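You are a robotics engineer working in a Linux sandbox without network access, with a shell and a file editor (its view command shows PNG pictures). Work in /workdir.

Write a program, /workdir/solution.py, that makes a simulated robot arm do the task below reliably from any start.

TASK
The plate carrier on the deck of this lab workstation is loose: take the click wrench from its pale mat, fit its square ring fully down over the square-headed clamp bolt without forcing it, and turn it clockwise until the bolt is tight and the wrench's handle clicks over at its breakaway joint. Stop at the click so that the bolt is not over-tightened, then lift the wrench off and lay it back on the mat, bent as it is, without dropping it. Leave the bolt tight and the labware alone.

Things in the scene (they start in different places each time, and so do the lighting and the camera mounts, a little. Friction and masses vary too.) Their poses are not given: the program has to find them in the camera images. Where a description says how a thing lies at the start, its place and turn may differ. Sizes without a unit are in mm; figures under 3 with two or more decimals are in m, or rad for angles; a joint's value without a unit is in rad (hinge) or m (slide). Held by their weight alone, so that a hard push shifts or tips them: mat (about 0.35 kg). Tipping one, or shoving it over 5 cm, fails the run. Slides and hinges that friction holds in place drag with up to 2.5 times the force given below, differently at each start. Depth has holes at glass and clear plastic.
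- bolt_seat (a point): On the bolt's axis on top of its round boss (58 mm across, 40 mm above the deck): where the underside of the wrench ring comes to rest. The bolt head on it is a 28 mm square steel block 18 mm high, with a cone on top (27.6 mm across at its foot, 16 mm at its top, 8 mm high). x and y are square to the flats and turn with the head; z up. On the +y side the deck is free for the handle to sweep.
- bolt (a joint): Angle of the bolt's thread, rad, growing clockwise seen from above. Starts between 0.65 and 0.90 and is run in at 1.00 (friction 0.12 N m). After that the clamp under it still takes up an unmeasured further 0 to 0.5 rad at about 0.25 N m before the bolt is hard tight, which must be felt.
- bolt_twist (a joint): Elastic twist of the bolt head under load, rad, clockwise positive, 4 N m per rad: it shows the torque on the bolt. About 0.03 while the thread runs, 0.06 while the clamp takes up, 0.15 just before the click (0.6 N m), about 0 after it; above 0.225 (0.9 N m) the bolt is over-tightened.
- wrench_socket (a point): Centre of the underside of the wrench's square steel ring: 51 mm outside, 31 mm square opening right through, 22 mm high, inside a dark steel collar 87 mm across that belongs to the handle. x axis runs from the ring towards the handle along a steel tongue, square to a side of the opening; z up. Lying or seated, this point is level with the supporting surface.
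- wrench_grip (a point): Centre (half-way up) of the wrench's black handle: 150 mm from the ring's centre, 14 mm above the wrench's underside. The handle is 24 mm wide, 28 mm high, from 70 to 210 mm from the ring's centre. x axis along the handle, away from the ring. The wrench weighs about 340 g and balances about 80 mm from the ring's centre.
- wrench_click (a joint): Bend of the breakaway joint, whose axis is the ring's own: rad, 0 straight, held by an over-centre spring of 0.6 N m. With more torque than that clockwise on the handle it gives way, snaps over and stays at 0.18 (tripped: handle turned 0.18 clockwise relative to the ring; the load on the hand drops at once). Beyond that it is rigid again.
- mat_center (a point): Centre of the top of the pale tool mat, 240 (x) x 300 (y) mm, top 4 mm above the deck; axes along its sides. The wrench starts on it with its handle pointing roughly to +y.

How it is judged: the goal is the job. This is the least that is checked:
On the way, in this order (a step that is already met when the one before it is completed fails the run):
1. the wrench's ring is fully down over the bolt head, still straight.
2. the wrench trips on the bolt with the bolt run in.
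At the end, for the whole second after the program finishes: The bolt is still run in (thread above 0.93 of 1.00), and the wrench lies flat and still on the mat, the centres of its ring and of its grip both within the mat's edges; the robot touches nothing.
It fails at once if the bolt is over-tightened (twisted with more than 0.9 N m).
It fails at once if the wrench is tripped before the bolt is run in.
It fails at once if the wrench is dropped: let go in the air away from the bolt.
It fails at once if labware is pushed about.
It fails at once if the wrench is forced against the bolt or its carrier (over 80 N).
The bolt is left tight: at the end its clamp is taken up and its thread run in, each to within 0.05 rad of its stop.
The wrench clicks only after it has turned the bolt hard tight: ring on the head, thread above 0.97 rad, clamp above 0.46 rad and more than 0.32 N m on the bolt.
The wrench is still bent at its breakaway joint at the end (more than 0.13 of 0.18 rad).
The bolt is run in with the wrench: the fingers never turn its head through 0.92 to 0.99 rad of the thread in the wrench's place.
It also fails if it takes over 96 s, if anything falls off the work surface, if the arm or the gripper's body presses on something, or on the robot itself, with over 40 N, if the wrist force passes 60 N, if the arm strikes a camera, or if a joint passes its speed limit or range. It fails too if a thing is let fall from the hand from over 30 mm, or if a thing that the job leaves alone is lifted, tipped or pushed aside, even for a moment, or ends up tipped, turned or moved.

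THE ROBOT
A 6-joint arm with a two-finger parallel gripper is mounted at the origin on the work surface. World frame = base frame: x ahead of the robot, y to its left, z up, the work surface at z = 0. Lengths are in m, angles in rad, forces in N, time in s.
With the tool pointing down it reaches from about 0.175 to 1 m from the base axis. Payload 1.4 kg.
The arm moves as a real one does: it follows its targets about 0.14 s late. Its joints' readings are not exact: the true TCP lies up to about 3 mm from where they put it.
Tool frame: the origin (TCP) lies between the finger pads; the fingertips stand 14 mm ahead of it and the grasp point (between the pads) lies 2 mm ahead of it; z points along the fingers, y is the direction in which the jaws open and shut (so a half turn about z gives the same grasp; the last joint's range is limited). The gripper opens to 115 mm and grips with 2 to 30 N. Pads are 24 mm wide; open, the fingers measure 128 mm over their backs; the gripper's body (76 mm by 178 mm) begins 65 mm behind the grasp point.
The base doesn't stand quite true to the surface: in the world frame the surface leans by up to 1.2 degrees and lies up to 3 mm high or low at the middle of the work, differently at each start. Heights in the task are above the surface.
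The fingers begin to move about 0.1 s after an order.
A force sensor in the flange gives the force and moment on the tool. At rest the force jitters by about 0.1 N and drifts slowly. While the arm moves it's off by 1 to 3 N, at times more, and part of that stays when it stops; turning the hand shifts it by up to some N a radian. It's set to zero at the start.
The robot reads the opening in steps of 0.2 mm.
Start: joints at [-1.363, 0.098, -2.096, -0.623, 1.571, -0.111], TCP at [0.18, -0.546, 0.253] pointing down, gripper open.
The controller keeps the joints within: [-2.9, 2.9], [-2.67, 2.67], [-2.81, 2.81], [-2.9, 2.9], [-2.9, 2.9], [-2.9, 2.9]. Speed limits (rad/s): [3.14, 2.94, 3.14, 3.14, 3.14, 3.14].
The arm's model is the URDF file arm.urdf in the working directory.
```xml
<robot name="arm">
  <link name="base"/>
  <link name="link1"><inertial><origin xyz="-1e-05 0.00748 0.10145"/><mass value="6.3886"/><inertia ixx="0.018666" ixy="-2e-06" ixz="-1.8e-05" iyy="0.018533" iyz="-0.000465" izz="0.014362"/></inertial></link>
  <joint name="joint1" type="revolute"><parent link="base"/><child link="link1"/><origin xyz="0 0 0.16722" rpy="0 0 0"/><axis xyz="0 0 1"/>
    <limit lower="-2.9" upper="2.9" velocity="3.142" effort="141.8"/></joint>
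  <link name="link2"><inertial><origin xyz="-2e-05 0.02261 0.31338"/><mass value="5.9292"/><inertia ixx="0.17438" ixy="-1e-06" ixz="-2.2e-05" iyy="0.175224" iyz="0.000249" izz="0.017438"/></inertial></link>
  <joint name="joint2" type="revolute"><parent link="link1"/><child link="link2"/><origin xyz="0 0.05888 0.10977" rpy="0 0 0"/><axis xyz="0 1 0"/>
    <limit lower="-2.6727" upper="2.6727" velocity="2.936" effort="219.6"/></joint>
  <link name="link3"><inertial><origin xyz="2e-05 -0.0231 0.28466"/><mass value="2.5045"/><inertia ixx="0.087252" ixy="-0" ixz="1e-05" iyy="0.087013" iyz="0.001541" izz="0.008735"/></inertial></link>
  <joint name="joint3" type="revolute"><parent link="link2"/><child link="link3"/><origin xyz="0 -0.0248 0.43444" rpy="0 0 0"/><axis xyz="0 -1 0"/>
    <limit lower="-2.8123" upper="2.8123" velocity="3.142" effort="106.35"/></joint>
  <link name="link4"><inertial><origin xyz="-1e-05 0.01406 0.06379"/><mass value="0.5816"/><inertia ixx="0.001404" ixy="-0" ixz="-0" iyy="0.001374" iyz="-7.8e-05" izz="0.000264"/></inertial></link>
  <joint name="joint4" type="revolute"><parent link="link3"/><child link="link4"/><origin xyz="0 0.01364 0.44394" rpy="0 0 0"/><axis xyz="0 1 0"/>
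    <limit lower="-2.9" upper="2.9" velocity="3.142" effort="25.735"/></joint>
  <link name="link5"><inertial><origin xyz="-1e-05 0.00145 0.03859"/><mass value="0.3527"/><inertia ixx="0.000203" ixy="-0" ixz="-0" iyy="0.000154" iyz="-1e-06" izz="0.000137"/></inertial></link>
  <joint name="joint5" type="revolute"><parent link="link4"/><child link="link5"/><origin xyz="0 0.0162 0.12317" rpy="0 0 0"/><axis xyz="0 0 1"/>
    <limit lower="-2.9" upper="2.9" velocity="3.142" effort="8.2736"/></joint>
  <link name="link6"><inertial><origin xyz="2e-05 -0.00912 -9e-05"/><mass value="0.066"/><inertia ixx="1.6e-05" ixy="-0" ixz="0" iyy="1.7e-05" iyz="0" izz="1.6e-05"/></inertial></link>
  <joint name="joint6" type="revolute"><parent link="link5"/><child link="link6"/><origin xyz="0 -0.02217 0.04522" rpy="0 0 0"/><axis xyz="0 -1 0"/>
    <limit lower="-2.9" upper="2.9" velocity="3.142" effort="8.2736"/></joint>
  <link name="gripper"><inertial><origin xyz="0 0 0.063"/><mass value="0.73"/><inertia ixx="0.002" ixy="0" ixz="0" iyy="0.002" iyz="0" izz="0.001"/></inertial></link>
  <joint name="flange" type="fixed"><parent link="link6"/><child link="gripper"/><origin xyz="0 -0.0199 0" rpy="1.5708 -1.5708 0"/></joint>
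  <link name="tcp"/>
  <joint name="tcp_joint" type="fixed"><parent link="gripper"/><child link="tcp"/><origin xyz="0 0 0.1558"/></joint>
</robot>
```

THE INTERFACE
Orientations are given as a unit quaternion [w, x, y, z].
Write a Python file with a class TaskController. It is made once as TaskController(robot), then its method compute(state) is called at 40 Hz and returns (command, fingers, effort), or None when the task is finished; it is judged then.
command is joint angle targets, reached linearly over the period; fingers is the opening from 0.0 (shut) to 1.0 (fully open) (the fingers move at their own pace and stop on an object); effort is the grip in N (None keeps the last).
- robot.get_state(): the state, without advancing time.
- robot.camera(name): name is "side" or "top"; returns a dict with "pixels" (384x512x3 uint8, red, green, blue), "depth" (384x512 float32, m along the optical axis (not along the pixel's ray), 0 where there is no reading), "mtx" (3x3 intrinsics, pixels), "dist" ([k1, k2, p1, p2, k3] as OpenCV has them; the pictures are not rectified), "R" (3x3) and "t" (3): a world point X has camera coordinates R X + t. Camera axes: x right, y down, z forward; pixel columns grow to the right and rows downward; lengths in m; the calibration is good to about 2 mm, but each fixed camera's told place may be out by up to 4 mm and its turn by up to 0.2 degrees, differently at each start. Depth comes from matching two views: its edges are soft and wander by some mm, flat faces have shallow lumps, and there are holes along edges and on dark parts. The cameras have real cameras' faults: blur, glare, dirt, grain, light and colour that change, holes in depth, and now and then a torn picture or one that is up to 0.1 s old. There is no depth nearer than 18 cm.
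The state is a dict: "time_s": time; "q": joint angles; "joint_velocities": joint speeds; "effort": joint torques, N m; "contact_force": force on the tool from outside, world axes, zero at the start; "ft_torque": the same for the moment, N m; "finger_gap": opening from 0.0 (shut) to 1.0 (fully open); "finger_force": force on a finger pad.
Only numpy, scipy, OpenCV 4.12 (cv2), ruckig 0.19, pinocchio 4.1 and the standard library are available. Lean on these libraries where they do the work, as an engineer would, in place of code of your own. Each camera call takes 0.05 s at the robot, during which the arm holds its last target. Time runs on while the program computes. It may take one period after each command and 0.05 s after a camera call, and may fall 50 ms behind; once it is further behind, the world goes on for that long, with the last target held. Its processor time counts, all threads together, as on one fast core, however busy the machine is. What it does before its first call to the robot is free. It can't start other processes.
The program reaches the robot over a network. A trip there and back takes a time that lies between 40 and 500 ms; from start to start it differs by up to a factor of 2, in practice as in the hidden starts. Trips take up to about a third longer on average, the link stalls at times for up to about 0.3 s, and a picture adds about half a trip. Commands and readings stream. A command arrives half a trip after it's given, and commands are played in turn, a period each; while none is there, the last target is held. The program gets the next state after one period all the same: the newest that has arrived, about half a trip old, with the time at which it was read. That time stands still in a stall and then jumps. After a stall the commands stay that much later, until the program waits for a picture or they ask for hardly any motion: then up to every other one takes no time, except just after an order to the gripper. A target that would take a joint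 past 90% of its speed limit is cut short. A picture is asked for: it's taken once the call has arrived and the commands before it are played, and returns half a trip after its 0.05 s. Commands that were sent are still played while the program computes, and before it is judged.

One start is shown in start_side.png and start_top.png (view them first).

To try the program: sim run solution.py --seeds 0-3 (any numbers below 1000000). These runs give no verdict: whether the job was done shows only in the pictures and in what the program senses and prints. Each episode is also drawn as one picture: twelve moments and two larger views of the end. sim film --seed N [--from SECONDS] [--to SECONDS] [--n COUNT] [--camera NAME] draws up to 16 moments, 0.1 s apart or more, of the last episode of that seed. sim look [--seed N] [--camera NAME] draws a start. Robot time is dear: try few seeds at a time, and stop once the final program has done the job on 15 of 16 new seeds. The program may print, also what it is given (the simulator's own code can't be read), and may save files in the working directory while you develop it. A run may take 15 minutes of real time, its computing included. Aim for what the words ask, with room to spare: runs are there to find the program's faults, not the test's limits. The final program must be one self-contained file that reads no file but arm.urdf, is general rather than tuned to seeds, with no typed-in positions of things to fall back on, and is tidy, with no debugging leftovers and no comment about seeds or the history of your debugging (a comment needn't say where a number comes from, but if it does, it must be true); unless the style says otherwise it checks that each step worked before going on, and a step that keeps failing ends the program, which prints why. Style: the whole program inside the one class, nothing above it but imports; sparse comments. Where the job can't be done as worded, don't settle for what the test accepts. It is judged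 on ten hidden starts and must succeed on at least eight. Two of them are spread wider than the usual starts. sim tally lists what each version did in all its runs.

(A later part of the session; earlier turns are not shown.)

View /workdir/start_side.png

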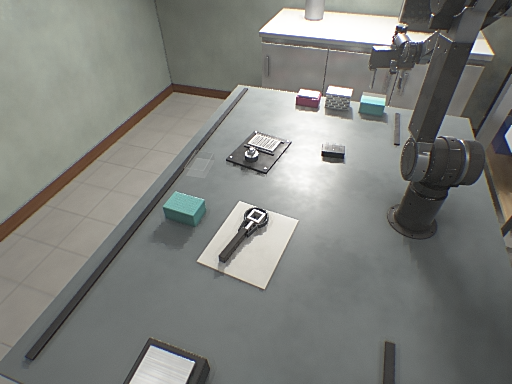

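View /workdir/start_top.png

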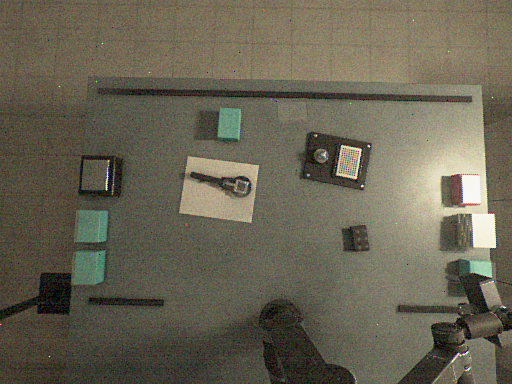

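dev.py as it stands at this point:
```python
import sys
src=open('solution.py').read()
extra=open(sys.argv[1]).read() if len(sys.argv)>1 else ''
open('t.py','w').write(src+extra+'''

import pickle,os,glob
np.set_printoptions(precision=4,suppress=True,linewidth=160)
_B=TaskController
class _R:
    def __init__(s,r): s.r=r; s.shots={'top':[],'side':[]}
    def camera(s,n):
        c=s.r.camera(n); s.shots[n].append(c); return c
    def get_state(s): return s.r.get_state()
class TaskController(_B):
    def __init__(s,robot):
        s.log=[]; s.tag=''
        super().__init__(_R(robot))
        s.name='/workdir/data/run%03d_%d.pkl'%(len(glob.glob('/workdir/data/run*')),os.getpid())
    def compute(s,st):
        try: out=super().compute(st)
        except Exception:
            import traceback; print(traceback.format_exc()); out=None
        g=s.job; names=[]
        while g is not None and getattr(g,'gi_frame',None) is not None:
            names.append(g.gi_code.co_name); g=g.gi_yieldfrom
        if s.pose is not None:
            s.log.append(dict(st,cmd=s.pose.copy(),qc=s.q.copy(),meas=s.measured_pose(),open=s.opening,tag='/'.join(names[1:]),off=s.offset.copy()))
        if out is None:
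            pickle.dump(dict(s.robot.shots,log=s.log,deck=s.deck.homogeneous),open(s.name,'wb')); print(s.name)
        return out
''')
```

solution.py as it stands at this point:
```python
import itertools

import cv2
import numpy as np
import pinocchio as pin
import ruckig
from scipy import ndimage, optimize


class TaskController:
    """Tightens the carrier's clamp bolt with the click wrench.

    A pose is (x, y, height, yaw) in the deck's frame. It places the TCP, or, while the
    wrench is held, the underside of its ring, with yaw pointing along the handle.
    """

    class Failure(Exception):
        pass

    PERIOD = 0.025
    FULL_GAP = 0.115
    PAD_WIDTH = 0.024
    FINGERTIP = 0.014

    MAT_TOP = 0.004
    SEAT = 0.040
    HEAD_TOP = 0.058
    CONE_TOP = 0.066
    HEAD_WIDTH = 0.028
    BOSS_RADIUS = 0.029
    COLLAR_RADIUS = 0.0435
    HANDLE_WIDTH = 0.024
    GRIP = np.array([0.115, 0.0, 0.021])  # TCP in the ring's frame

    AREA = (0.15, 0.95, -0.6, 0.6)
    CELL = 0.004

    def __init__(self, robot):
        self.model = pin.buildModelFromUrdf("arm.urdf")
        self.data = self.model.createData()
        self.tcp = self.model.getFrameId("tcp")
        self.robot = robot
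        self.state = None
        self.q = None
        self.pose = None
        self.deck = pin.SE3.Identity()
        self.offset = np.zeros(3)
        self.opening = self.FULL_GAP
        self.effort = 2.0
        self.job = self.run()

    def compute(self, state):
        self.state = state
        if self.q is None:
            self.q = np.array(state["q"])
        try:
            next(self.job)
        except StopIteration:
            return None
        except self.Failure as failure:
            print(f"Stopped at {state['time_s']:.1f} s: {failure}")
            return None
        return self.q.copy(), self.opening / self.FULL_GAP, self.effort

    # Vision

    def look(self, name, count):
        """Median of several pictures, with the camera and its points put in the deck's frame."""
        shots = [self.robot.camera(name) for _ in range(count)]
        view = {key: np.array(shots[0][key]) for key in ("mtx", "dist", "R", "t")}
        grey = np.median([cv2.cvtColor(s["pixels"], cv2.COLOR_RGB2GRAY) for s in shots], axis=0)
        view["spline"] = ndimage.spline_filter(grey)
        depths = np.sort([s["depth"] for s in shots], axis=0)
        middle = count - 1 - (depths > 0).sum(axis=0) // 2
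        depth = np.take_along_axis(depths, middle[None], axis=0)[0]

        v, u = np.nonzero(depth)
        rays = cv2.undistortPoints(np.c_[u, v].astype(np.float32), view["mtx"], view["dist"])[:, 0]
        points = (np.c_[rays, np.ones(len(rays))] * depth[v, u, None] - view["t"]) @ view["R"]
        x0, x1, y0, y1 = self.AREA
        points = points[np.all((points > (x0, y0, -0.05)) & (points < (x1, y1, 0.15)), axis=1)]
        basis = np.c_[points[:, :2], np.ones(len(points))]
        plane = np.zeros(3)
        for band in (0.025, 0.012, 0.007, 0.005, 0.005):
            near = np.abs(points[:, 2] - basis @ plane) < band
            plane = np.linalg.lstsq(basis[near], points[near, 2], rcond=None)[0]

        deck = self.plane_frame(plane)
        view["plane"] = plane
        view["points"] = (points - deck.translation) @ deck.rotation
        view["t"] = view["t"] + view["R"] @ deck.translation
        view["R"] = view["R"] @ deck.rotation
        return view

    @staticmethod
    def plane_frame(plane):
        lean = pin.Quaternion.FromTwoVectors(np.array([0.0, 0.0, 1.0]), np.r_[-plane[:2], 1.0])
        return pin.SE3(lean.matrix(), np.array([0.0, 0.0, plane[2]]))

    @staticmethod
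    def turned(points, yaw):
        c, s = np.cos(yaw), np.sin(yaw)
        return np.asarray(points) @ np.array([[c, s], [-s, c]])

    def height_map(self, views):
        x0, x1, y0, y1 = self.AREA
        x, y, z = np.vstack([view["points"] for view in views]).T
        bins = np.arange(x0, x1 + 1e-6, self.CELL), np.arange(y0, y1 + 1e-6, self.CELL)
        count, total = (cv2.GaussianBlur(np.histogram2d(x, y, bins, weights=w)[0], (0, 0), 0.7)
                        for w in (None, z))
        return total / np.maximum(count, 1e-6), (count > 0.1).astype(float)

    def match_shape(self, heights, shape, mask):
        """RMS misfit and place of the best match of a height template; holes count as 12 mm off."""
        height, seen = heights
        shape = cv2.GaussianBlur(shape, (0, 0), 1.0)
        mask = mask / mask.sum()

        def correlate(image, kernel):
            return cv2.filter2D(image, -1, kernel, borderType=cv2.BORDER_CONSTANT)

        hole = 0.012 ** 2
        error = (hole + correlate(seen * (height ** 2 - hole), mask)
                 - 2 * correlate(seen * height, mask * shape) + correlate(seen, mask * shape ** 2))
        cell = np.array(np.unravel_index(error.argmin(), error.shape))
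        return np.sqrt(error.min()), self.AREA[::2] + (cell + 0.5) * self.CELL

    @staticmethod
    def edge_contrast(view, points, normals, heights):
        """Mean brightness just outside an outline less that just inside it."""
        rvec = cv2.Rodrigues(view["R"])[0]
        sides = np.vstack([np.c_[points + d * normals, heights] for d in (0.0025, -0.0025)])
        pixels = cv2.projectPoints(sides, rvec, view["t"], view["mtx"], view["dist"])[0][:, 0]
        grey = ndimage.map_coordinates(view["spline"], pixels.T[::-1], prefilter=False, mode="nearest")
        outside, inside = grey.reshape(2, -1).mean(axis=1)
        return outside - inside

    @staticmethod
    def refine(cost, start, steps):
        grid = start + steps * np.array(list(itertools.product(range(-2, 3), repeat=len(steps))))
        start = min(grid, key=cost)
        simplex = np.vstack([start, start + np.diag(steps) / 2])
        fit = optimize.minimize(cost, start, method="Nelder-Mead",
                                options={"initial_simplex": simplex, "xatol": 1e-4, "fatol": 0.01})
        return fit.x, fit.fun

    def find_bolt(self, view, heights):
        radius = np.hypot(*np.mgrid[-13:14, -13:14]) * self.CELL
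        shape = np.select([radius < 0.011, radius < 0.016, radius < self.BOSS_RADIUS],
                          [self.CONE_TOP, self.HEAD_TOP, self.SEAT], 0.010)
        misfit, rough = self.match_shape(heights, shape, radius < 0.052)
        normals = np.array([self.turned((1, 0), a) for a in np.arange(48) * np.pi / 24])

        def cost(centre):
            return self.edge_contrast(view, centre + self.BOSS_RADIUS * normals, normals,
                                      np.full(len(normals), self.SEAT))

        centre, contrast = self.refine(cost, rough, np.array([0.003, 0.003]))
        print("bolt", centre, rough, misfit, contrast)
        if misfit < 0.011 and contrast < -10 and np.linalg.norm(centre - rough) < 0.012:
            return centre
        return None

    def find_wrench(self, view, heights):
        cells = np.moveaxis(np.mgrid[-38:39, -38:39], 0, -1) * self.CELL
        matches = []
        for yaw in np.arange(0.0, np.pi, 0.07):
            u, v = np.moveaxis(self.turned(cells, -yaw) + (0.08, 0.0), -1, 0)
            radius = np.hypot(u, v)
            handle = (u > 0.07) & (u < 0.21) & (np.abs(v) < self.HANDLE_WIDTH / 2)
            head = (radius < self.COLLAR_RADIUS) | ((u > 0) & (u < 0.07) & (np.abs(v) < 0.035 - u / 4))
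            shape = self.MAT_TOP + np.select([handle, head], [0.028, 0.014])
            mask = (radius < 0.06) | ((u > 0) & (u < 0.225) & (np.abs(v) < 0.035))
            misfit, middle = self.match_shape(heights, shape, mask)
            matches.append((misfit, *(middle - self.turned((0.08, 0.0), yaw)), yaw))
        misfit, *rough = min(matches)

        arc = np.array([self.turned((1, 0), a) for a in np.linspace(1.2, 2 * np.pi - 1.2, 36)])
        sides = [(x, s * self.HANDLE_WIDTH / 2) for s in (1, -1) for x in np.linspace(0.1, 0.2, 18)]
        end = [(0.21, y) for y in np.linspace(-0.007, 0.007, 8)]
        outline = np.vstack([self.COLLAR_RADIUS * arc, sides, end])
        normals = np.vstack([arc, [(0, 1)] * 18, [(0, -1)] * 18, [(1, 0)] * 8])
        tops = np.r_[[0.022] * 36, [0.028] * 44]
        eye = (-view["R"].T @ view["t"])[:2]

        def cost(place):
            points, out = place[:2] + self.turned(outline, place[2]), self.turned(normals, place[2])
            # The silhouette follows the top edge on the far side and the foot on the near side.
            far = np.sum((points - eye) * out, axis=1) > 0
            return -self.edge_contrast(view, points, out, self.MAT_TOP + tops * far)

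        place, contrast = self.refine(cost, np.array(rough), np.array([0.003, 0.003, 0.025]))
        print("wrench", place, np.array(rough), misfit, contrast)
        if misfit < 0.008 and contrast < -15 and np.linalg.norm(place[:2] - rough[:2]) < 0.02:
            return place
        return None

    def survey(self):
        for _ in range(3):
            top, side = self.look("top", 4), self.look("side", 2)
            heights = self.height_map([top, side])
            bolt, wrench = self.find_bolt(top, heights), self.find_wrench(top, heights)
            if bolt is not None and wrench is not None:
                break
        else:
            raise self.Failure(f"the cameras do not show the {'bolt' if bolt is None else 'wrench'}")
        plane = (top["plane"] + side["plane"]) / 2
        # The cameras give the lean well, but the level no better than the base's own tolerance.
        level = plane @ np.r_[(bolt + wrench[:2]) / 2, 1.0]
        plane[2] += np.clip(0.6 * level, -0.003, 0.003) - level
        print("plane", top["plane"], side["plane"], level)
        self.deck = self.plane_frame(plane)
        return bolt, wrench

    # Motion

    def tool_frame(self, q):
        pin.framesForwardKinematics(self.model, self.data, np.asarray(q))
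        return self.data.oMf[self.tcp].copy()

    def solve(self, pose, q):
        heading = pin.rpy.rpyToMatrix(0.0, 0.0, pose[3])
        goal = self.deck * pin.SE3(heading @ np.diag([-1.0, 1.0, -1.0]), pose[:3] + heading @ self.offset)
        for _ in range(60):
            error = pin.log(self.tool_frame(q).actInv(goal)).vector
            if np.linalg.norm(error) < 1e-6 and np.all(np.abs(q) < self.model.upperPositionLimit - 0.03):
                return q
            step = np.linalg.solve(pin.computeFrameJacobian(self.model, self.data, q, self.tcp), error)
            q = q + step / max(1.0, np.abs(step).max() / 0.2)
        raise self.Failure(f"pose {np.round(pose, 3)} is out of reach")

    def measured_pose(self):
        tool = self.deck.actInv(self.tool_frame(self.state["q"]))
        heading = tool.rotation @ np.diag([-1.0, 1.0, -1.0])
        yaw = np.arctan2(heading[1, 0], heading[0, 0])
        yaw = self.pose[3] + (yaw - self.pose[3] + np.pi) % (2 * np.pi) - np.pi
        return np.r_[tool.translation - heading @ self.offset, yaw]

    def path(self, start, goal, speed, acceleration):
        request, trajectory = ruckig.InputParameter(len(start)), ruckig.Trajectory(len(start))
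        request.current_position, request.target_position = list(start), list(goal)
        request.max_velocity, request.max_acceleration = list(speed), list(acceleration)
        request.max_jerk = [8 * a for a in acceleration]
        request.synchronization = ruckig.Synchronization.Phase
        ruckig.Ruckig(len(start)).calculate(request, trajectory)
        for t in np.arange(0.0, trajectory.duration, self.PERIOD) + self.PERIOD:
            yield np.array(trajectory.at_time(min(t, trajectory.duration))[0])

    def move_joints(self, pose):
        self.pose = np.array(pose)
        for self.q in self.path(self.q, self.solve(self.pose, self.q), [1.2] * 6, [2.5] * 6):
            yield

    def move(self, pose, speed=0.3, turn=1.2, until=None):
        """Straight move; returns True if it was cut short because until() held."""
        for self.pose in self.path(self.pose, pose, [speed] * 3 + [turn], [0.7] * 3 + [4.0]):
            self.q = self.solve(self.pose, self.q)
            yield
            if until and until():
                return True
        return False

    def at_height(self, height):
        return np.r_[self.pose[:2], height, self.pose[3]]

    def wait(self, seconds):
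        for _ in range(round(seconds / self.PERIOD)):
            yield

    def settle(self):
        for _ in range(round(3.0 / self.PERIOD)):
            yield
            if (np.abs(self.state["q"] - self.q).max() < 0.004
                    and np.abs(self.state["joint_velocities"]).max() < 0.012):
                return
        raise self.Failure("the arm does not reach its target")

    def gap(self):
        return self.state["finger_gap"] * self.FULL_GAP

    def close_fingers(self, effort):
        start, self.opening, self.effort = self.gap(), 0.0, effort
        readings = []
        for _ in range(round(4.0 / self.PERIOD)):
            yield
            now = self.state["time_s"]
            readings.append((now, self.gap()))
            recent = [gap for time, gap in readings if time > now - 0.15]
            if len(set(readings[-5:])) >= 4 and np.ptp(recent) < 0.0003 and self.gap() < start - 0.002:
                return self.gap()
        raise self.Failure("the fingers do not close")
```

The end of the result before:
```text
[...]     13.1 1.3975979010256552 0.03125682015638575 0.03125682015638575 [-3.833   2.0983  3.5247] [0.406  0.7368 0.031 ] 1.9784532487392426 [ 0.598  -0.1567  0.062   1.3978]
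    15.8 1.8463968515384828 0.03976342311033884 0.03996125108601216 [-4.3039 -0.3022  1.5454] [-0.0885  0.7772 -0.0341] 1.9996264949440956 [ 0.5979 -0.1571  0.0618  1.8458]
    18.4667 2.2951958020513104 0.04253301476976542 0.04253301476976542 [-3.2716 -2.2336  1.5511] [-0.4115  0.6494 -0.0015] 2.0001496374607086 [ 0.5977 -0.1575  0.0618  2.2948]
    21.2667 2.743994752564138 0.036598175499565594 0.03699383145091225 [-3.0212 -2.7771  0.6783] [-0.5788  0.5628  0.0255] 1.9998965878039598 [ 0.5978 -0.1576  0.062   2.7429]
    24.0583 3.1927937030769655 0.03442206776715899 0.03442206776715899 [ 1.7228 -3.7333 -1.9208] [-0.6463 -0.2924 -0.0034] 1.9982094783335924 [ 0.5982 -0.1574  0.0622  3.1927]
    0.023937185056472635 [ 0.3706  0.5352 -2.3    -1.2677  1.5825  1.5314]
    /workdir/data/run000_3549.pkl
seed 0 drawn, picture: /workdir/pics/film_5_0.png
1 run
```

```bash
cd /workdir; cat > pl.py <<'E'
import pickle,sys,numpy as np,cv2
def load(f):
    L=pickle.load(open(f,'rb'))['log']
    return {k:np.array([l[k] for l in L]) for k in L[0]}
def plot(t,panels,out,tags=None,W=1500,H=170):
    im=np.full((H*len(panels)+20,W,3),255,np.uint8); cols=[(0,0,220),(0,150,0),(220,0,0),(0,0,0)]
    X=(70+(t-t[0])/(t[-1]-t[0])*(W-80)).astype(int)
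    for s in np.arange(np.ceil(t[0]),t[-1],1 if t[-1]-t[0]<35 else 2):
        x=int(70+(s-t[0])/(t[-1]-t[0])*(W-80)); cv2.line(im,(x,0),(x,H*len(panels)),(225,225,225)); cv2.putText(im,'%d'%s,(x-8,H*len(panels)+14),0,.4,(0,0,0))
    for i,(n,y) in enumerate(panels):
        y=np.asarray(y).reshape(len(t),-1); lo,hi=np.nanmin(y),np.nanmax(y)+1e-9
        f=lambda v:(i*H+H-10-(v-lo)/(hi-lo)*(H-20))
        for v in np.linspace(lo,hi,5):
            cv2.line(im,(70,int(f(v))),(W,int(f(v))),(225,225,225)); cv2.putText(im,'%.3f'%v,(2,int(f(v))+4),0,.4,(0,0,0))
        for k in range(y.shape[1]): cv2.polylines(im,[np.c_[X,f(y[:,k])].astype(np.int32)],False,cols[k%4],1,cv2.LINE_AA)
        cv2.putText(im,n,(80,i*H+20),0,.5,(120,0,120))
    cv2.imwrite(out,im)
if __name__=='__main__':
    L=load(sys.argv[1]); a,b=map(float,sys.argv[2:4]); m=(L['time_s']>a)&(L['time_s']<b); L={k:v[m] for k,v in L.items()}
    plot(L['time_s'],[('F',L['contact_force']),('M',L['ft_torque']),('gap',L['finger_gap']*115),('ff',L['finger_force']),('z',np.c_[L['cmd'][:,2],L['meas'][:,2]]*1e3),('yaw',np.c_[L['cmd'][:,3],L['meas'][:,3]]),('xy err',np.clip((L['meas']-L['cmd'])[:,:3]*1e3,-2,2))],sys.argv[4])
E
python pl.py data/run000* 5 17 pics/a.png; python pl.py data/run000* 28 51 pics/b.png
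```

View /workdir/pics/a.png

View /workdir/pics/b.png

View /workdir/pics/film_5_0.png

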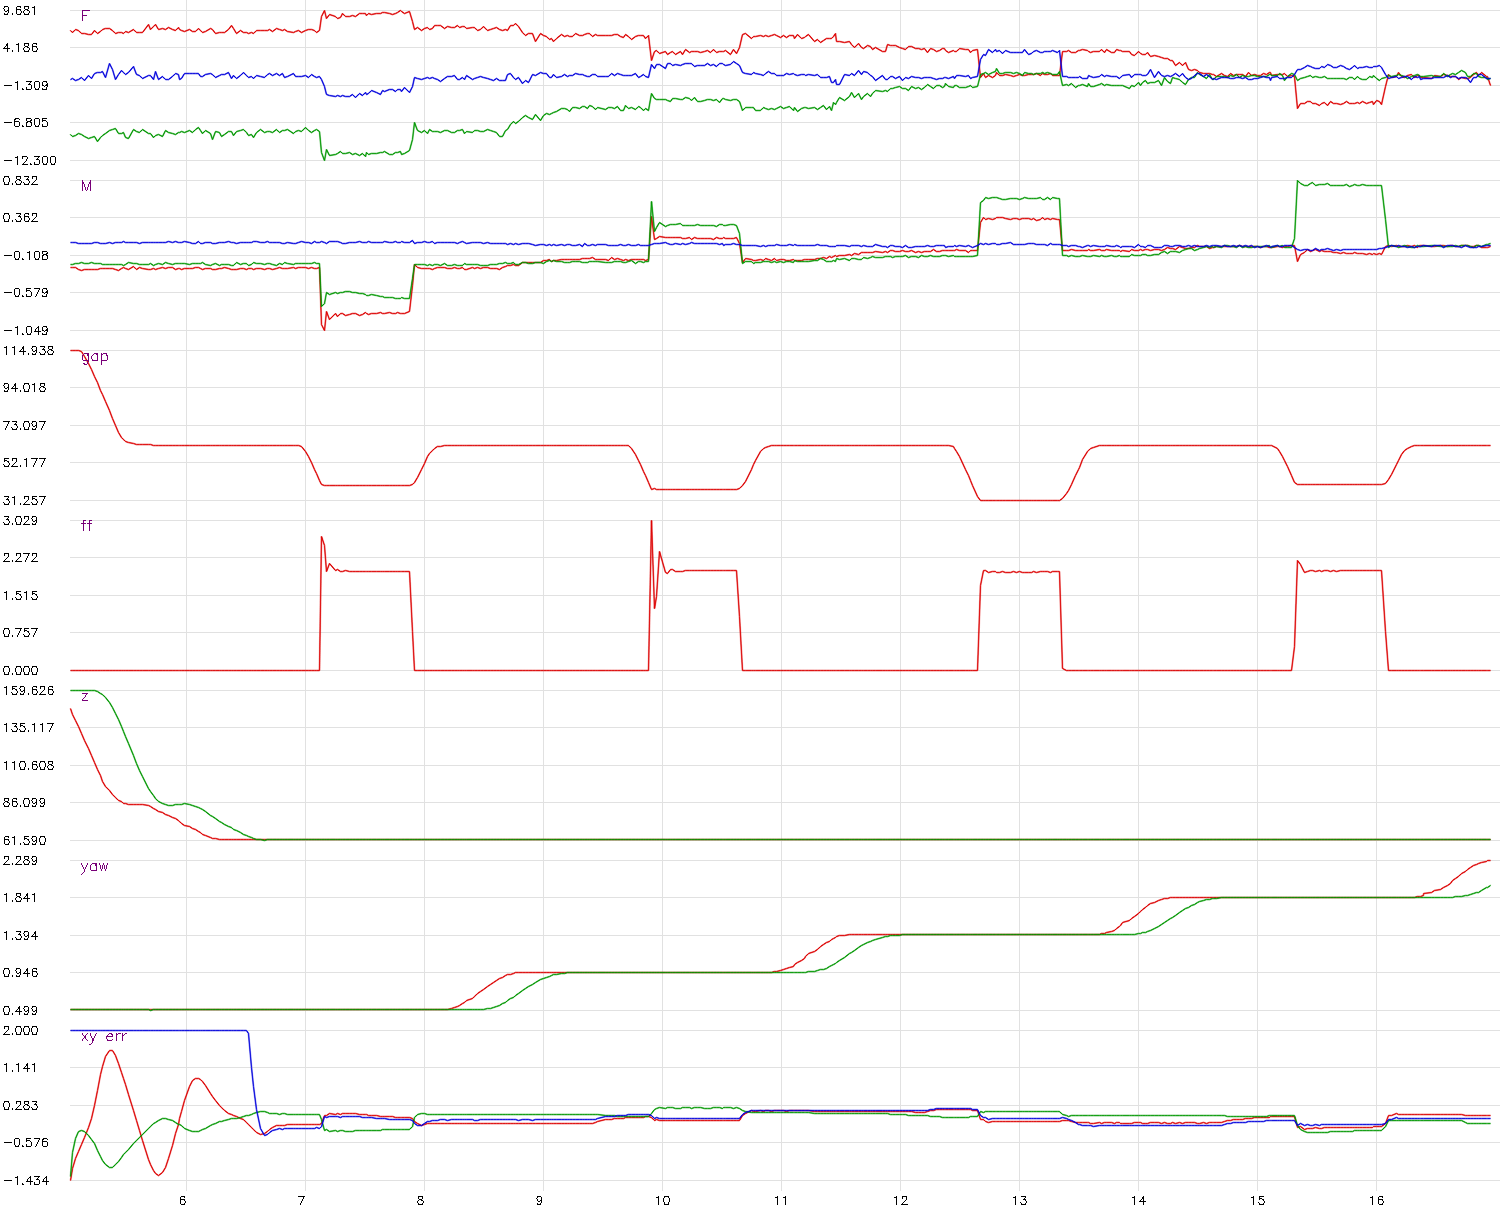

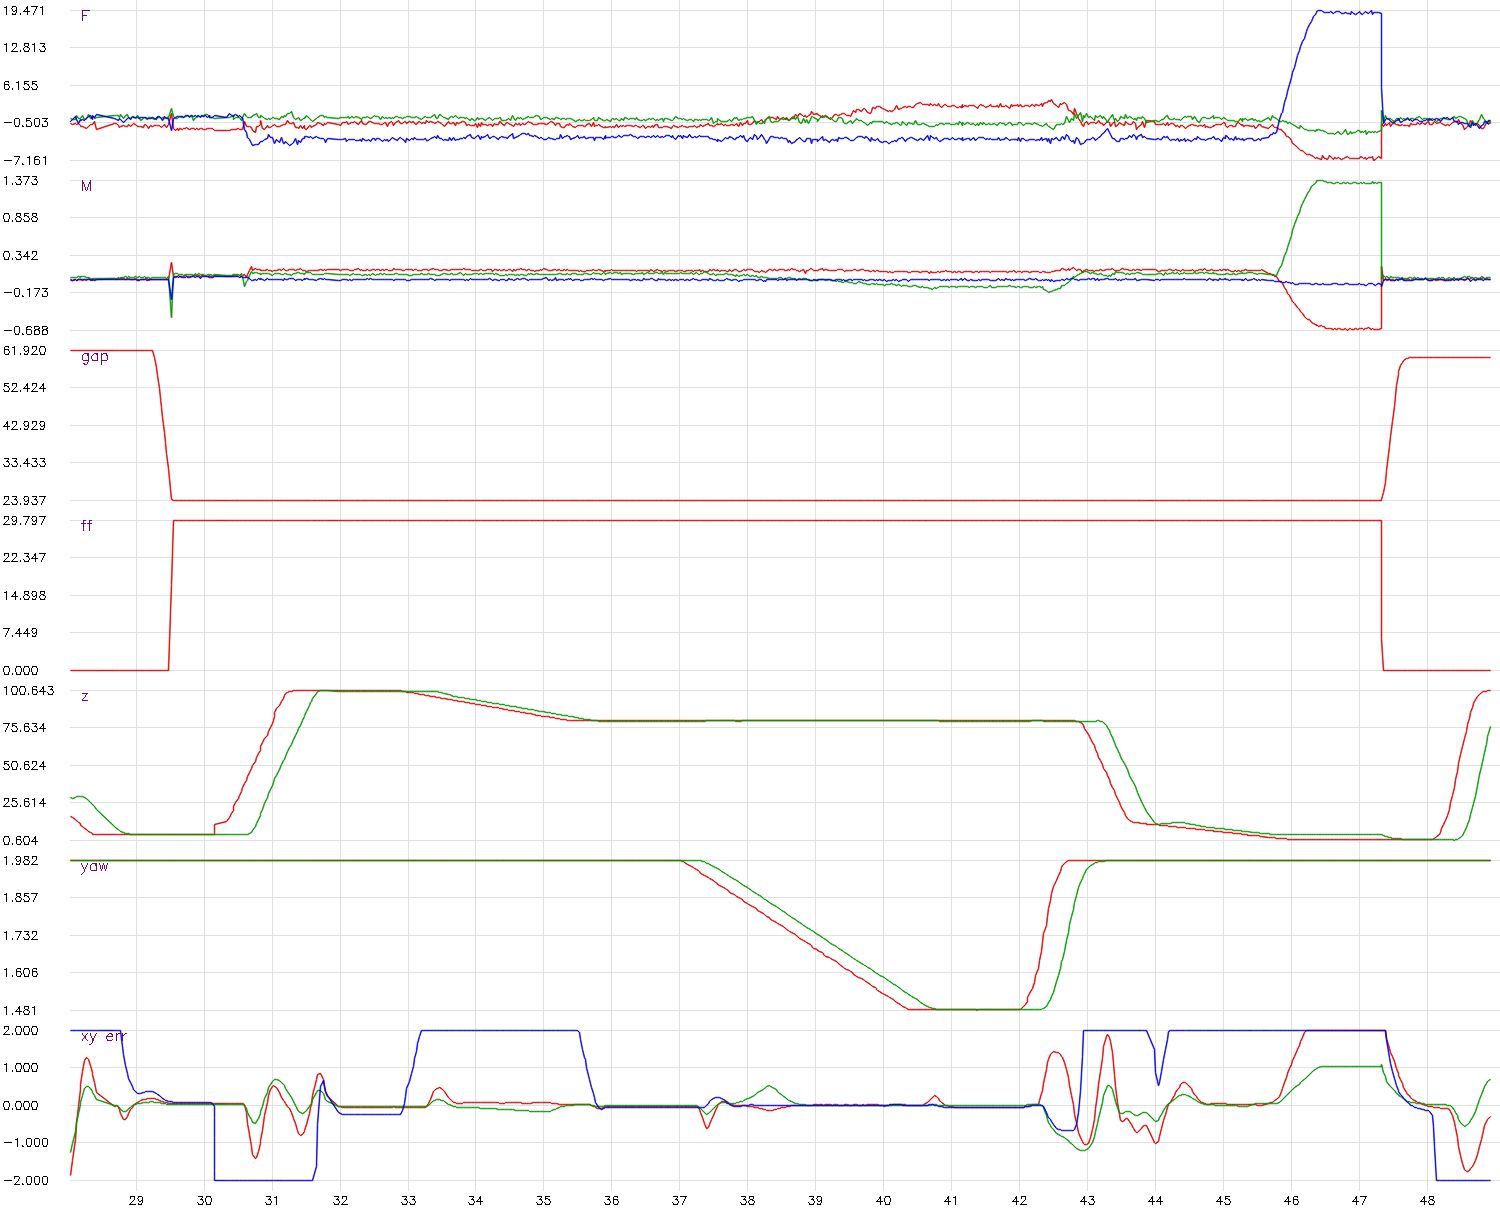

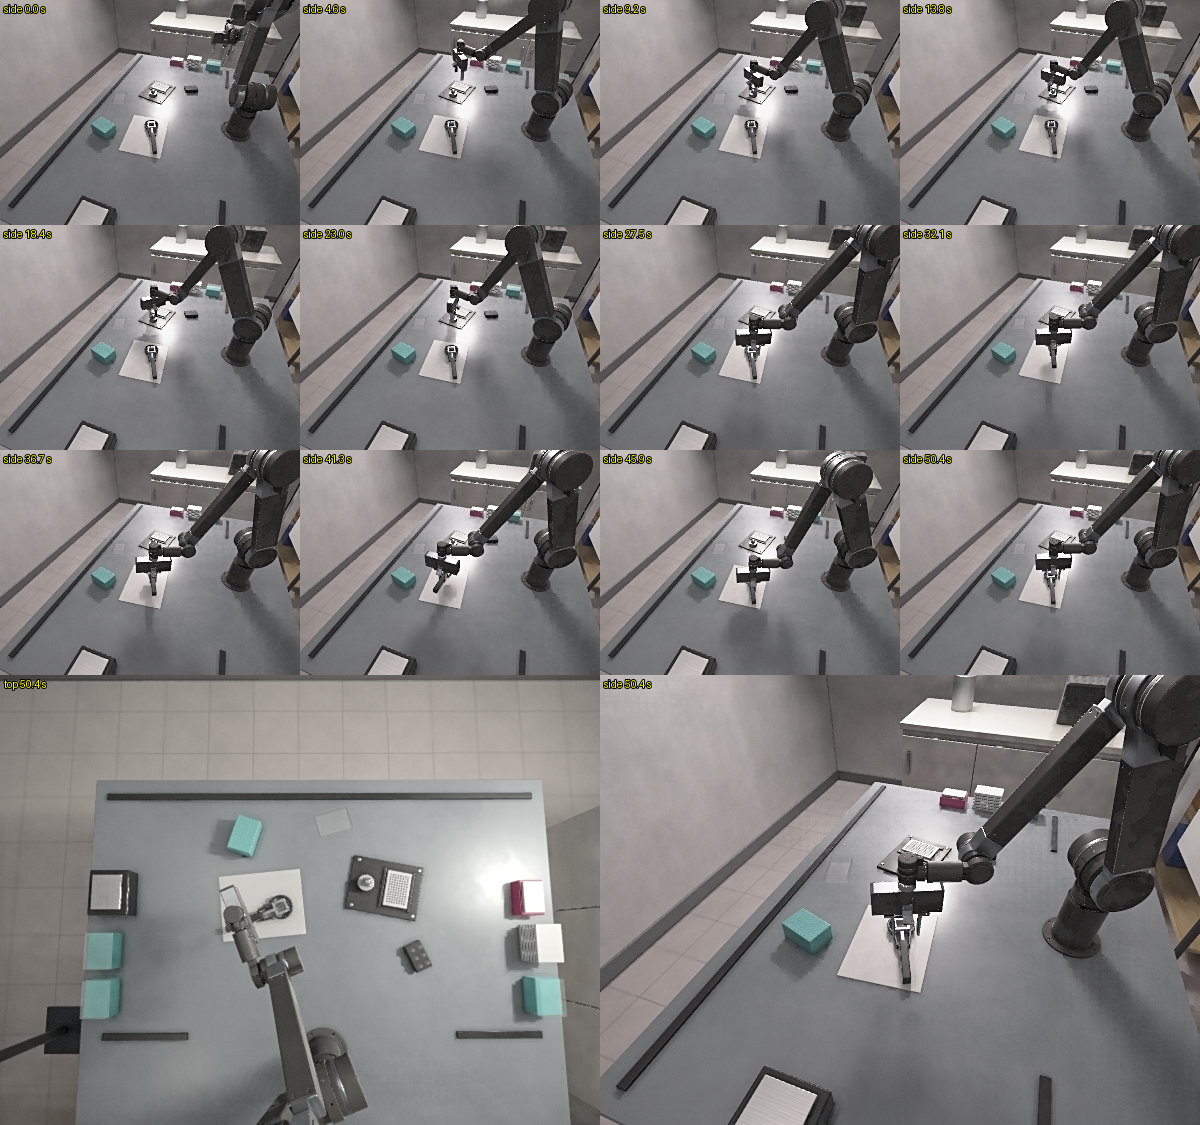

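```bash
cd /workdir; cat > fit.py <<'E'
from pl import *
from scipy import optimize
np.set_printoptions(precision=4,suppress=True,linewidth=160)
L=load(sys.argv[1])
P=[]
for t in (7.59,10.37,13.1,15.8,18.46,21.26,24.05):
    i=np.searchsorted(L['time_s'],t); j=np.searchsorted(L['time_s'],t-.9)
    dM=L['ft_torque'][i-8:i].mean(0)-L['ft_torque'][j-5:j].mean(0)
    P.append([*L['meas'][i][[0,1,3]],L['finger_gap'][i]*.115,*dM])
P=np.array(P)
def reach(p,pose,pad):
    s=np.linspace(-.014,.014,281); o=np.full_like(s,.014)
    pts=np.vstack([np.c_[s,o],np.c_[s,-o],np.c_[o,s],np.c_[-o,s]])
    T=lambda q,a:q@np.array([[np.cos(a),np.sin(a)],[-np.sin(a),np.cos(a)]])
    q=T(T(pts,p[2])+p[:2]-pose[:2],-pose[2]); y=q[abs(q[:,0])<=pad/2,1]
    return y.max(),-y.min()
for pad in(.02,.022,.024,.026):
  best=[]
  for a in np.arange(0,1.57,.2):
   for dx in(-.002,.002):
    f=lambda p:[2*max(reach(p,r,pad))-r[3] for r in P]
    r=optimize.least_squares(f,[*P[0,:2]+dx,a],diff_step=1e-3,x_scale=[1,1,50]); best.append((r.cost,r.x,r.fun))
  b=min(best,key=lambda x:x[0]); print(pad,b[1]-[*P[0,:2],0],b[2]*1e3)
for r in P: print(np.array(reach(b[1],r,.024)), r[4:6]@[np.cos(r[2]),np.sin(r[2])],r[6])
E
python fit.py data/run000*
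```

```text
0.02 [-0.0015 -0.0013  1.4404] [ 0.6244  0.674  -0.1053 -0.0663 -0.1073 -0.3815  0.0597]
0.022 [-0.0015 -0.0013  1.4371] [ 0.5539  0.7099 -0.0706 -0.0143 -0.1533 -0.1982  0.0452]
0.024 [-0.0016 -0.0013  1.436 ] [ 0.6051  0.6879 -0.0244  0.0602 -0.0773 -0.1356  0.14  ]
0.026 [-0.0015 -0.0013  1.4379] [ 0.5946  0.6783 -0.0302 -0.0359 -0.1408 -0.1541  0.0683]
[0.0192 0.02  ] -0.6825690385173042 -0.0010498143103975302
[0.019  0.0188] 0.522214299928546 0.01734424868871449
[0.0156 0.0134] 0.7895910089320367 0.03420129645416634
[0.02   0.0168] 0.7639007817878665 -0.04298289328276451
[0.0212 0.0183] 0.7440333139102849 0.0037675175378539486
[0.0184 0.016 ] 0.7383707001371775 0.02976122907814499
[0.0172 0.0152] 0.6875830615252669 -0.006539491755081256
```

```bash
cd /workdir; python - <<'E'
s=open('solution.py').read()
s=s.replace("import itertools\n","import collections\nimport itertools\n")
s=s.replace('''    wrench is held, the underside of its ring, with yaw pointing along the handle.
''','''    wrench is carried, the underside of its ring. Its yaw is that of the hand.
''')
s=s.replace("    FINGERTIP = 0.014\n","    FINGERTIP = 0.014\n    FLANGE = np.array([0.0, 0.0, -0.1558])\n    HAND_DOWN = np.diag([1.0, -1.0, -1.0])\n    WORK_GAP = 0.064\n")
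s=s.replace("heading @ np.diag([-1.0, 1.0, -1.0])","heading @ self.HAND_DOWN").replace("tool.rotation @ np.diag([-1.0, 1.0, -1.0])","tool.rotation @ self.HAND_DOWN")
s=s.replace("    AREA =","    TRAVEL = 0.11\n    SWEEP = 1.5  # play, thread, clamp, twist and click together need less than this\n\n    AREA =")
s=s.replace('''        self.job = self.run()
''','''        self.samples = collections.deque(maxlen=40)
        self.job = self.run()
''')
s=s.replace('''            self.q = np.array(state["q"])
''','''            self.q = np.array(state["q"])
        if self.pose is not None and (not self.samples or state["time_s"] > self.samples[-1].time):
            self.samples.append(self.sample())
''')
s=s.replace('''    PERIOD =''','''    Sample = collections.namedtuple("Sample", "time pose gap load")

    PERIOD =''')
s=s.replace("        return bolt, wrench\n","        return bolt, wrench, heights\n")
s=s[:s.index("    def measured_pose")]+'''    def sample(self):
        """Measured pose, finger gap, and load: force and moment about the posed point."""
        tool = self.deck.actInv(self.tool_frame(self.state["q"]))
        heading = tool.rotation @ self.HAND_DOWN
        yaw = np.arctan2(heading[1, 0], heading[0, 0])
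        yaw = self.pose[3] + (yaw - self.pose[3] + np.pi) % (2 * np.pi) - np.pi
        point = tool.translation - heading @ self.offset
        force = self.state["contact_force"] @ self.deck.rotation
        moment = self.state["ft_torque"] @ self.deck.rotation + np.cross(tool.act(self.FLANGE) - point, force)
        return self.Sample(self.state["time_s"], np.r_[point, yaw],
                           self.state["finger_gap"] * self.FULL_GAP, np.r_[force, moment])

    def load(self, count=3):
        return np.mean([sample.load for sample in list(self.samples)[-count:]], axis=0)

'''+s[s.index("    def path"):s.index("    def gap(self)")]+'''    def wait_for(self, condition, complaint):
        for _ in range(round(4.0 / self.PERIOD)):
            yield
            if condition():
                return
        raise self.Failure(complaint)

    def rest(self):
        """Lets the arm come to rest and returns the mean load."""
        yield from self.settle()
        yield from self.wait(0.25)
        return self.load(10)

    def slide(self, height, speed, tare, limit):
        """Moves vertically; returns the measured height where it met resistance, or None."""
        sense = np.sign(self.pose[2] - height)

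        def blocked():
            force = (self.load() - tare)[:3]
            return sense * force[2] > limit or np.linalg.norm(force[:2]) > 2 * limit

        if (yield from self.move(self.at_height(height), speed, until=blocked)):
            return self.samples[-2].pose[2]
        return None

    def close_fingers(self, effort):
        self.opening, self.effort = 0.0, effort

        def closed():
            gaps = [sample.gap for sample in list(self.samples)[-5:]]
            return np.ptp(gaps) < 0.0003 and (self.state["finger_force"] > 0.7 * effort or gaps[-1] < 0.002)

        yield from self.wait_for(closed, "the fingers do not close")
        return self.samples[-1]

    def open_fingers(self):
        self.opening = self.WORK_GAP
        yield from self.wait_for(lambda: self.samples[-1].gap > self.WORK_GAP - 0.012, "the fingers do not open")

    # Feeling the bolt head, which is too small in the pictures to show how it is turned

    def expected_gaps(self, heads, poses):
        """Gap at which the first pad meets the head, for each head (x, y, yaw) and hand pose."""
        heads = np.atleast_2d(heads)[:, None]
        dx, dy = np.moveaxis(heads[..., :2] - poses[:, :2], -1, 0)
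        c, s = np.cos(poses[:, 3]), np.sin(poses[:, 3])
        aside, ahead = c * dx + s * dy, c * dy - s * dx
        skew = (heads[..., 2] - poses[:, 3]) % (np.pi / 2) + 1e-9
        half = self.HEAD_WIDTH / 2
        corner = half * (np.cos(skew) - np.sin(skew))
        reaches = []
        for side in (1, -1):
            # A corner beyond the pad's width leaves the pad's edge to meet a flat.
            x = np.clip(corner, -self.PAD_WIDTH / 2 - side * aside, self.PAD_WIDTH / 2 - side * aside)
            reaches.append(side * ahead + np.minimum((half + x * np.sin(skew)) / np.cos(skew),
                                                     (half - x * np.cos(skew)) / np.sin(skew)))
        return 2 * np.maximum(*reaches), reaches[0] - reaches[1]

    def fit_head(self, touches, seen):
        poses, gaps, pushes = (np.array(column) for column in zip(*touches))
        one_sided = np.sign(pushes) * (np.abs(pushes) > 0.3)

        def misfit(heads):
            expected, lead = self.expected_gaps(heads, poses)
            return np.hstack([expected - gaps, np.minimum(one_sided * lead, 0.0)])

        grid = np.mgrid[-0.01:0.01:21j, -0.01:0.01:21j, 0:1.52:30j].reshape(3, -1).T + np.r_[seen, 0.0]
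        starts = grid[np.argsort(np.sum(misfit(grid) ** 2, axis=1))[:6]]
        fits = [optimize.least_squares(lambda head: 1000 * misfit(head)[0], start, x_scale=[1, 1, 50], max_nfev=15)
                for start in starts]
        fit = min(fits, key=lambda f: f.cost)
        print("head", fit.x - np.r_[seen, 0], fit.fun[:len(gaps)], gaps * 1000, pushes)
        return fit.x, np.abs(fit.fun).max() / 1000

    def touch_head(self, centre, yaw):
        yield from self.move([*centre, self.pose[2], yaw], speed=0.03, turn=1.8)
        yield from self.wait(0.2)
        free = self.state["ft_torque"]
        self.opening, self.effort = 0.0, 2.0
        while self.samples[-1].gap > self.WORK_GAP - 0.003 and False:
            yield
        touch = yield from self.close_fingers(2.0)
        if not 0.025 < touch.gap < self.WORK_GAP - 0.002:
            raise self.Failure(f"the fingers find no bolt head (gap {1000 * touch.gap:.0f} mm)")
        push = self.turned((self.state["ft_torque"] - free)[:2], -yaw)[0]
        yield from self.open_fingers()
        return touch.pose, touch.gap, push

    def gauge_head(self, seen):
        """Closes the fingers on the head, too lightly to turn it, from several directions."""
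        yaws = np.arange(-2, 3) * np.pi / 5
        self.opening = 0.085
        yield from self.move_joints([*seen, 0.14, yaws[0]])
        yield from self.move(self.at_height(self.CONE_TOP + self.FINGERTIP + 0.008))
        tare = yield from self.rest()
        if (yield from self.slide(self.SEAT + self.FINGERTIP + 0.008, 0.025, tare, 6.0)) is not None:
            yield from self.move(self.at_height(self.TRAVEL))
            raise self.Failure("the fingers meet something beside the bolt head")
        self.opening = self.WORK_GAP
        touches = []
        for yaw in yaws:
            touches.append((yield from self.touch_head(seen, yaw)))
        head, _ = self.fit_head(touches, seen)
        for _ in range(4):
            square = head[2] + np.pi / 2 * np.round((self.pose[3] - 0.9 - head[2]) / (np.pi / 2))
            if square < yaws[0] - 0.5:
                square += np.pi
            touches.append((yield from self.touch_head(head[:2], square)))
            head, misfit = self.fit_head(touches, seen)
            if touches[-1][1] < self.HEAD_WIDTH + 0.002 and misfit < 0.0015:
                yield from self.move(self.at_height(self.TRAVEL + self.GRIP[2]))
                return head
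        yield from self.move(self.at_height(self.TRAVEL))
        raise self.Failure("the bolt head does not gauge as a square")

    # The job

    def choose_heading(self, head, seen, heights):
        """Handle direction that fits the head and sweeps over free deck on the +y side."""
        height, known = heights
        tall = self.AREA[::2] + (np.argwhere((height > self.SEAT) & (known > 0)) + 0.5) * self.CELL - seen
        tall = tall[(np.hypot(*tall.T) > 0.06) & (np.hypot(*tall.T) < 0.225)]
        bearings = np.arctan2(tall[:, 1], tall[:, 0])
        middle = np.pi / 2 + self.SWEEP / 2 - 0.1
        headings = head[2] % (np.pi / 2) + np.pi / 2 * np.arange(3)
        for heading in sorted(headings, key=lambda h: abs(h - middle))[:2]:
            if np.sum((heading + 0.15 - bearings) % (2 * np.pi) < self.SWEEP + 0.2) < 6:
                return heading
        raise self.Failure("the handle has no room to sweep")

    def pick_up(self, place):
        yield from self.move([*place[:2], self.TRAVEL, place[2]], turn=1.8)
        yield from self.move(self.at_height(0.035))
        tare = yield from self.rest()
        if (yield from self.slide(self.MAT_TOP, 0.03, tare, 6.0)) is not None:
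            yield from self.move(self.at_height(self.TRAVEL))
            raise self.Failure("the fingers meet something beside the handle")
        yield from self.settle()
        yield from self.close_fingers(6.0)
        grip = yield from self.close_fingers(30.0)
        if abs(grip.gap - self.HANDLE_WIDTH) > 0.002:
            yield from self.open_fingers()
            yield from self.move(self.at_height(self.TRAVEL))
            raise self.Failure(f"the fingers missed the handle (gap {1000 * grip.gap:.0f} mm)")
        yield from self.move(self.at_height(self.TRAVEL), speed=0.15)

    def check_hold(self):
        if abs(self.samples[-1].gap - self.HANDLE_WIDTH) > 0.003:
            raise self.Failure("the wrench has slipped in the fingers")

    def record_drift(self, centre, yaw):
        """Sweeps the wrench in the air and returns the unloaded reading as a function of yaw."""
        yield from self.move([*centre, self.TRAVEL, yaw - self.SWEEP], turn=1.5)
        yield from self.move(self.at_height(self.CONE_TOP + 0.02))
        yield from self.settle()
        self.check_hold()
        samples = []
        for _ in itertools.chain(self.move(np.r_[self.pose[:3], yaw], turn=0.6), self.settle()):
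            samples.append(self.samples[-1])
            yield
        fit = np.polynomial.polynomial.polyfit([s.pose[3] - yaw for s in samples], [s.load for s in samples], 3)
        return lambda angle: np.polynomial.polynomial.polyval(angle - yaw, fit)

    def fit_ring(self):
        """Lowers the ring over the head; where it catches, it backs off and shifts."""
        aim = self.pose.copy()
        yield from self.move(self.at_height(self.CONE_TOP + 0.003), speed=0.05)
        search = iter([(0.0015, 0, 0), (-0.0015, 0, 0), (0, 0.0015, 0), (0, -0.0015, 0), (0, 0, 0.1), (0, 0, -0.1)])
        for _ in range(7):
            tare = yield from self.rest()
            for height, speed in ((self.HEAD_TOP - 0.005, 0.006), (self.SEAT + 0.005, 0.012), (self.SEAT - 0.009, 0.004)):
                contact = yield from self.slide(height, speed, tare, 2.5)
                if contact is not None:
                    break
            else:
                break
            force = ((yield from self.rest()) - tare)[:3]
            print("contact", contact, self.pose[2], force, self.state["time_s"])
            if contact < self.SEAT + 0.005:
                yield from self.move(self.at_height(contact), speed=0.02)
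                return True
        return False

    def turn_to_click(self, drift):
        start = self.pose[3]
        tare = (yield from self.rest()) - drift(start)
        trace = []

        def torque():
            return (self.load() - tare - drift(self.samples[-2].pose[3]))[5]

        def clicked():
            trace.append((self.samples[-2].pose[3], torque()))
            yaw, now = trace[-1]
            peak = max(t for y, t in trace if y < yaw + 0.08)
            return peak > 0.4 and now < peak - 0.3

        yield from self.move(self.pose - (0, 0, 0, self.SWEEP), turn=0.12, until=lambda: clicked() or torque() > 0.8)
        success = clicked()
        print("click", success, start - trace[-1][0], max(t for y, t in trace), trace[-1], self.state["time_s"])
        # Back into the middle of the ring's play, so that it lifts off freely.
        yield from self.move(np.r_[self.pose[:3], trace[-1][0] + 0.08], turn=0.3)
        return success

    def lift_off(self):
        tare = yield from self.rest()
        contact = yield from self.slide(self.CONE_TOP + 0.008, 0.02, tare, 6.0)
        print("lift", contact)

    def lay_down(self, place):
        yield from self.move(self.at_height(self.TRAVEL))
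        yield from self.move([*place[:2], self.TRAVEL, place[2]], turn=1.5)
        yield from self.move(self.at_height(self.MAT_TOP + 0.012), speed=0.15)
        tare = yield from self.rest()
        self.check_hold()
        contact = yield from self.slide(self.MAT_TOP + 0.003, 0.012, tare, 4.0)
        if contact is None:
            contact = yield from self.slide(self.MAT_TOP - 0.008, 0.004, tare, 4.0)
        if contact is None:
            raise self.Failure("the wrench does not reach the mat")
        print("mat", contact)
        yield from self.move(self.at_height(contact - 0.0005), speed=0.02)
        yield from self.settle()
        yield from self.open_fingers()
        yield from self.move(self.at_height(self.TRAVEL))
        yield from self.settle()

    def run(self):
        seen, wrench, heights = self.survey()
        head = yield from self.gauge_head(seen)
        heading = self.choose_heading(head, seen, heights)
        # What the camera had wrong at the bolt, it has wrong at the wrench too.
        wrench[:2] += head[:2] - seen

        # Of the two equal grasps, take the one that keeps the last joint within its range.
        flip = np.pi if heading - np.arctan2(head[1], head[0]) > 2.3 else 0.0
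        self.offset = np.r_[self.turned(self.GRIP[:2], flip), self.GRIP[2]]
        self.pose = self.pose - np.r_[self.turned(self.offset[:2], self.pose[3]), self.offset[2], 0.0]
        place = wrench - (0.0, 0.0, flip)
        print("heading", heading, flip, self.state["time_s"])

        yield from self.pick_up(place)
        drift = yield from self.record_drift(head[:2], heading - flip)
        if (yield from self.fit_ring()):
            yield from self.turn_to_click(drift)
        yield from self.lift_off()
        yield from self.lay_down(place)
'''
s=s.replace('''        self.opening, self.effort = 0.0, 2.0
        while self.samples[-1].gap > self.WORK_GAP - 0.003 and False:
            yield
''','')
open('solution.py','w').write(s)
d=open('dev.py').read().replace("meas=s.measured_pose()","meas=s.sample().pose,load=s.sample().load")
open('dev.py','w').write(d)
p=open('pl.py').read().replace("('M',L['ft_torque'])","('M',L['ft_torque']),('tau',L['load'][:,5])").replace(",('ff',L['finger_force'])","")
open('pl.py','w').write(p)
E
cat > fit2.py <<'E'
exec(open('fit.py').read().split('def reach')[0])
from solution import TaskController as T
import time
c=T(None)
tt=[(np.array([r[0],r[1],0,r[2]]),r[3],r[4:6]@[np.cos(r[2]),np.sin(r[2])]) for r in P]
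for sub in (tt,tt[:5],tt[2:],tt[::2]):
    t=time.process_time(); c.fit_head(sub,P[0,:2]); print(time.process_time()-t)
E
python fit2.py data/run000*
```

```text
head [-0.0015 -0.0013  1.439 ] [ 0.6155  0.6625 -0.0243 -0.0666 -0.1399 -0.1218  0.0646] [39.3678 37.3895 31.2568 39.9613 42.533  36.9938 34.4221] [-0.6826  0.5222  0.7896  0.7639  0.744   0.7384  0.6876]
0.030134622000000055
head [-0.0015 -0.0013  1.4333] [ 0.5606  0.6665 -0.1394  0.0134 -0.1983] [39.3678 37.3895 31.2568 39.9613 42.533 ] [-0.6826  0.5222  0.7896  0.7639  0.744 ]
0.0262205900000001
head [-0.0015 -0.0013  1.4407] [ 0.0723 -0.018  -0.0565 -0.0202  0.0735] [31.2568 39.9613 42.533  36.9938 34.4221] [0.7896 0.7639 0.744  0.7384 0.6876]
0.02054550799999988
head [-0.0018 -0.0011  1.4152] [-0.0026  0.0518 -0.066   0.055 ] [39.3678 31.2568 42.533  34.4221] [-0.6826  0.7896  0.744   0.6876]
0.020566556999999985
```

```bash
cd /workdir; python - <<'E'
s=open('solution.py').read()
s=s.replace('''        free = self.state["ft_torque"]
''','')
s=s.replace('''        push = self.turned((self.state["ft_torque"] - free)[:2], -yaw)[0]
''','''        free = [sample.load for sample in self.samples if sample.gap > touch.gap + 0.002][-3:]
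        push = self.turned((self.load() - np.mean(free, axis=0))[:2], -yaw)[1] if free else 0.0
''')
s=s.replace("(np.abs(pushes) > 0.3)","(np.abs(pushes) > 2.0)")
open('solution.py','w').write(s)
E
python dev.py && sim run t.py --seeds 0-1 --film
```

```text
seed 0: ran (58.27 s, 0.46 s of it while the program computed)
  peaks (forces smoothed over 0.04 s; joint_speed as a share of its limit): {'wrist_N': 11.96, 'joint_speed': 0.56}
  printed:
    bolt [ 0.5981 -0.1568] [ 0.596 -0.158] 0.004856456788190791 -106.47631552072423
    wrench [0.5107 0.1466 1.9808] [0.5064 0.144  1.96  ] 0.004096578181803662 -50.672446565064206
    plane [0.0006 0.0126 0.0056] [-0.003   0.0116  0.0021] 0.003156929372379131
    head [-0.0015 -0.0014  1.4264] [ 0.1595 -0.3186  0.0032  0.4261  0.253 ] [40.1591 41.346  33.4329 39.1699 33.2351] [-4.238  -4.138  -3.9212 -2.9338  3.5787]
    head [-0.0016 -0.0017  1.4258] [0.3847 0.0771 0.4506 0.7252 0.1896 0.5395] [40.1591 41.346  33.4329 39.1699 33.2351 28.0916] [-4.238  -4.138  -3.9212 -2.9338  3.5787 -2.2941]
    heading 2.996605079719483 3.141592653589793 19.7917
    contact 0.04083450374038203 0.03890690449676497 [-1.1077  0.517   5.13  ] 39.225
    click True 0.5621333212495296 0.7713137585816594 (np.float64(-0.7071208951198393), np.float64(0.3248589463566205)) 45.2
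    lift None
    mat 0.004015903229086352
    /workdir/data/run001_4330.pkl
seed 1: ran (61.88 s, 0.47 s of it while the program computed)
  peaks (forces smoothed over 0.04 s; joint_speed as a share of its limit): {'wrist_N': 10.12, 'joint_speed': 0.8}
  printed:
    bolt [ 0.4575 -0.0402] [ 0.46  -0.046] 0.004283092150741962 -122.70150966472123
    wrench [0.5825 0.2117 1.713 ] [0.5807 0.2065 1.68  ] 0.003231989148201177 -72.15989456335791
    plane [-0.0176  0.003   0.0096] [-0.0173 -0.0025  0.0092] 0.0003226837120063296
    head [ 0.0034 -0.0071  0.6808] [ 1.4146  1.3228  0.2624 -0.2332  0.0353] [33.6308 36.2025 52.0288 43.9178 49.0613] [ 1.6747 -4.2065 -4.1677 -3.9427 -3.8385]
    head [ 0.0035 -0.0072  0.6806] [1.4143 1.3227 0.5859 0.1829 0.3931 0.4458] [33.6308 36.2025 52.0288 43.9178 49.0613 28.0916] [ 1.6747 -4.2065 -4.1677 -3.9427 -3.8385 -2.1902]
    heading 2.251365030783148 3.141592653589793 19.65
    contact 0.03956871009205094 0.037906904496764975 [-0.362   1.2054  7.3779] 39.3333
    click True 1.01815885149643 0.6299158888172851 (np.float64(-1.9083864743030754), np.float64(0.3282334416970568)) 49.2
    lift None
    mat 0.004118743483490093
    /workdir/data/run001_4332.pkl
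seed 0 drawn, picture: /workdir/pics/film_7_0.png
seed 1 drawn, picture: /workdir/pics/film_7_1.png
2 run
```

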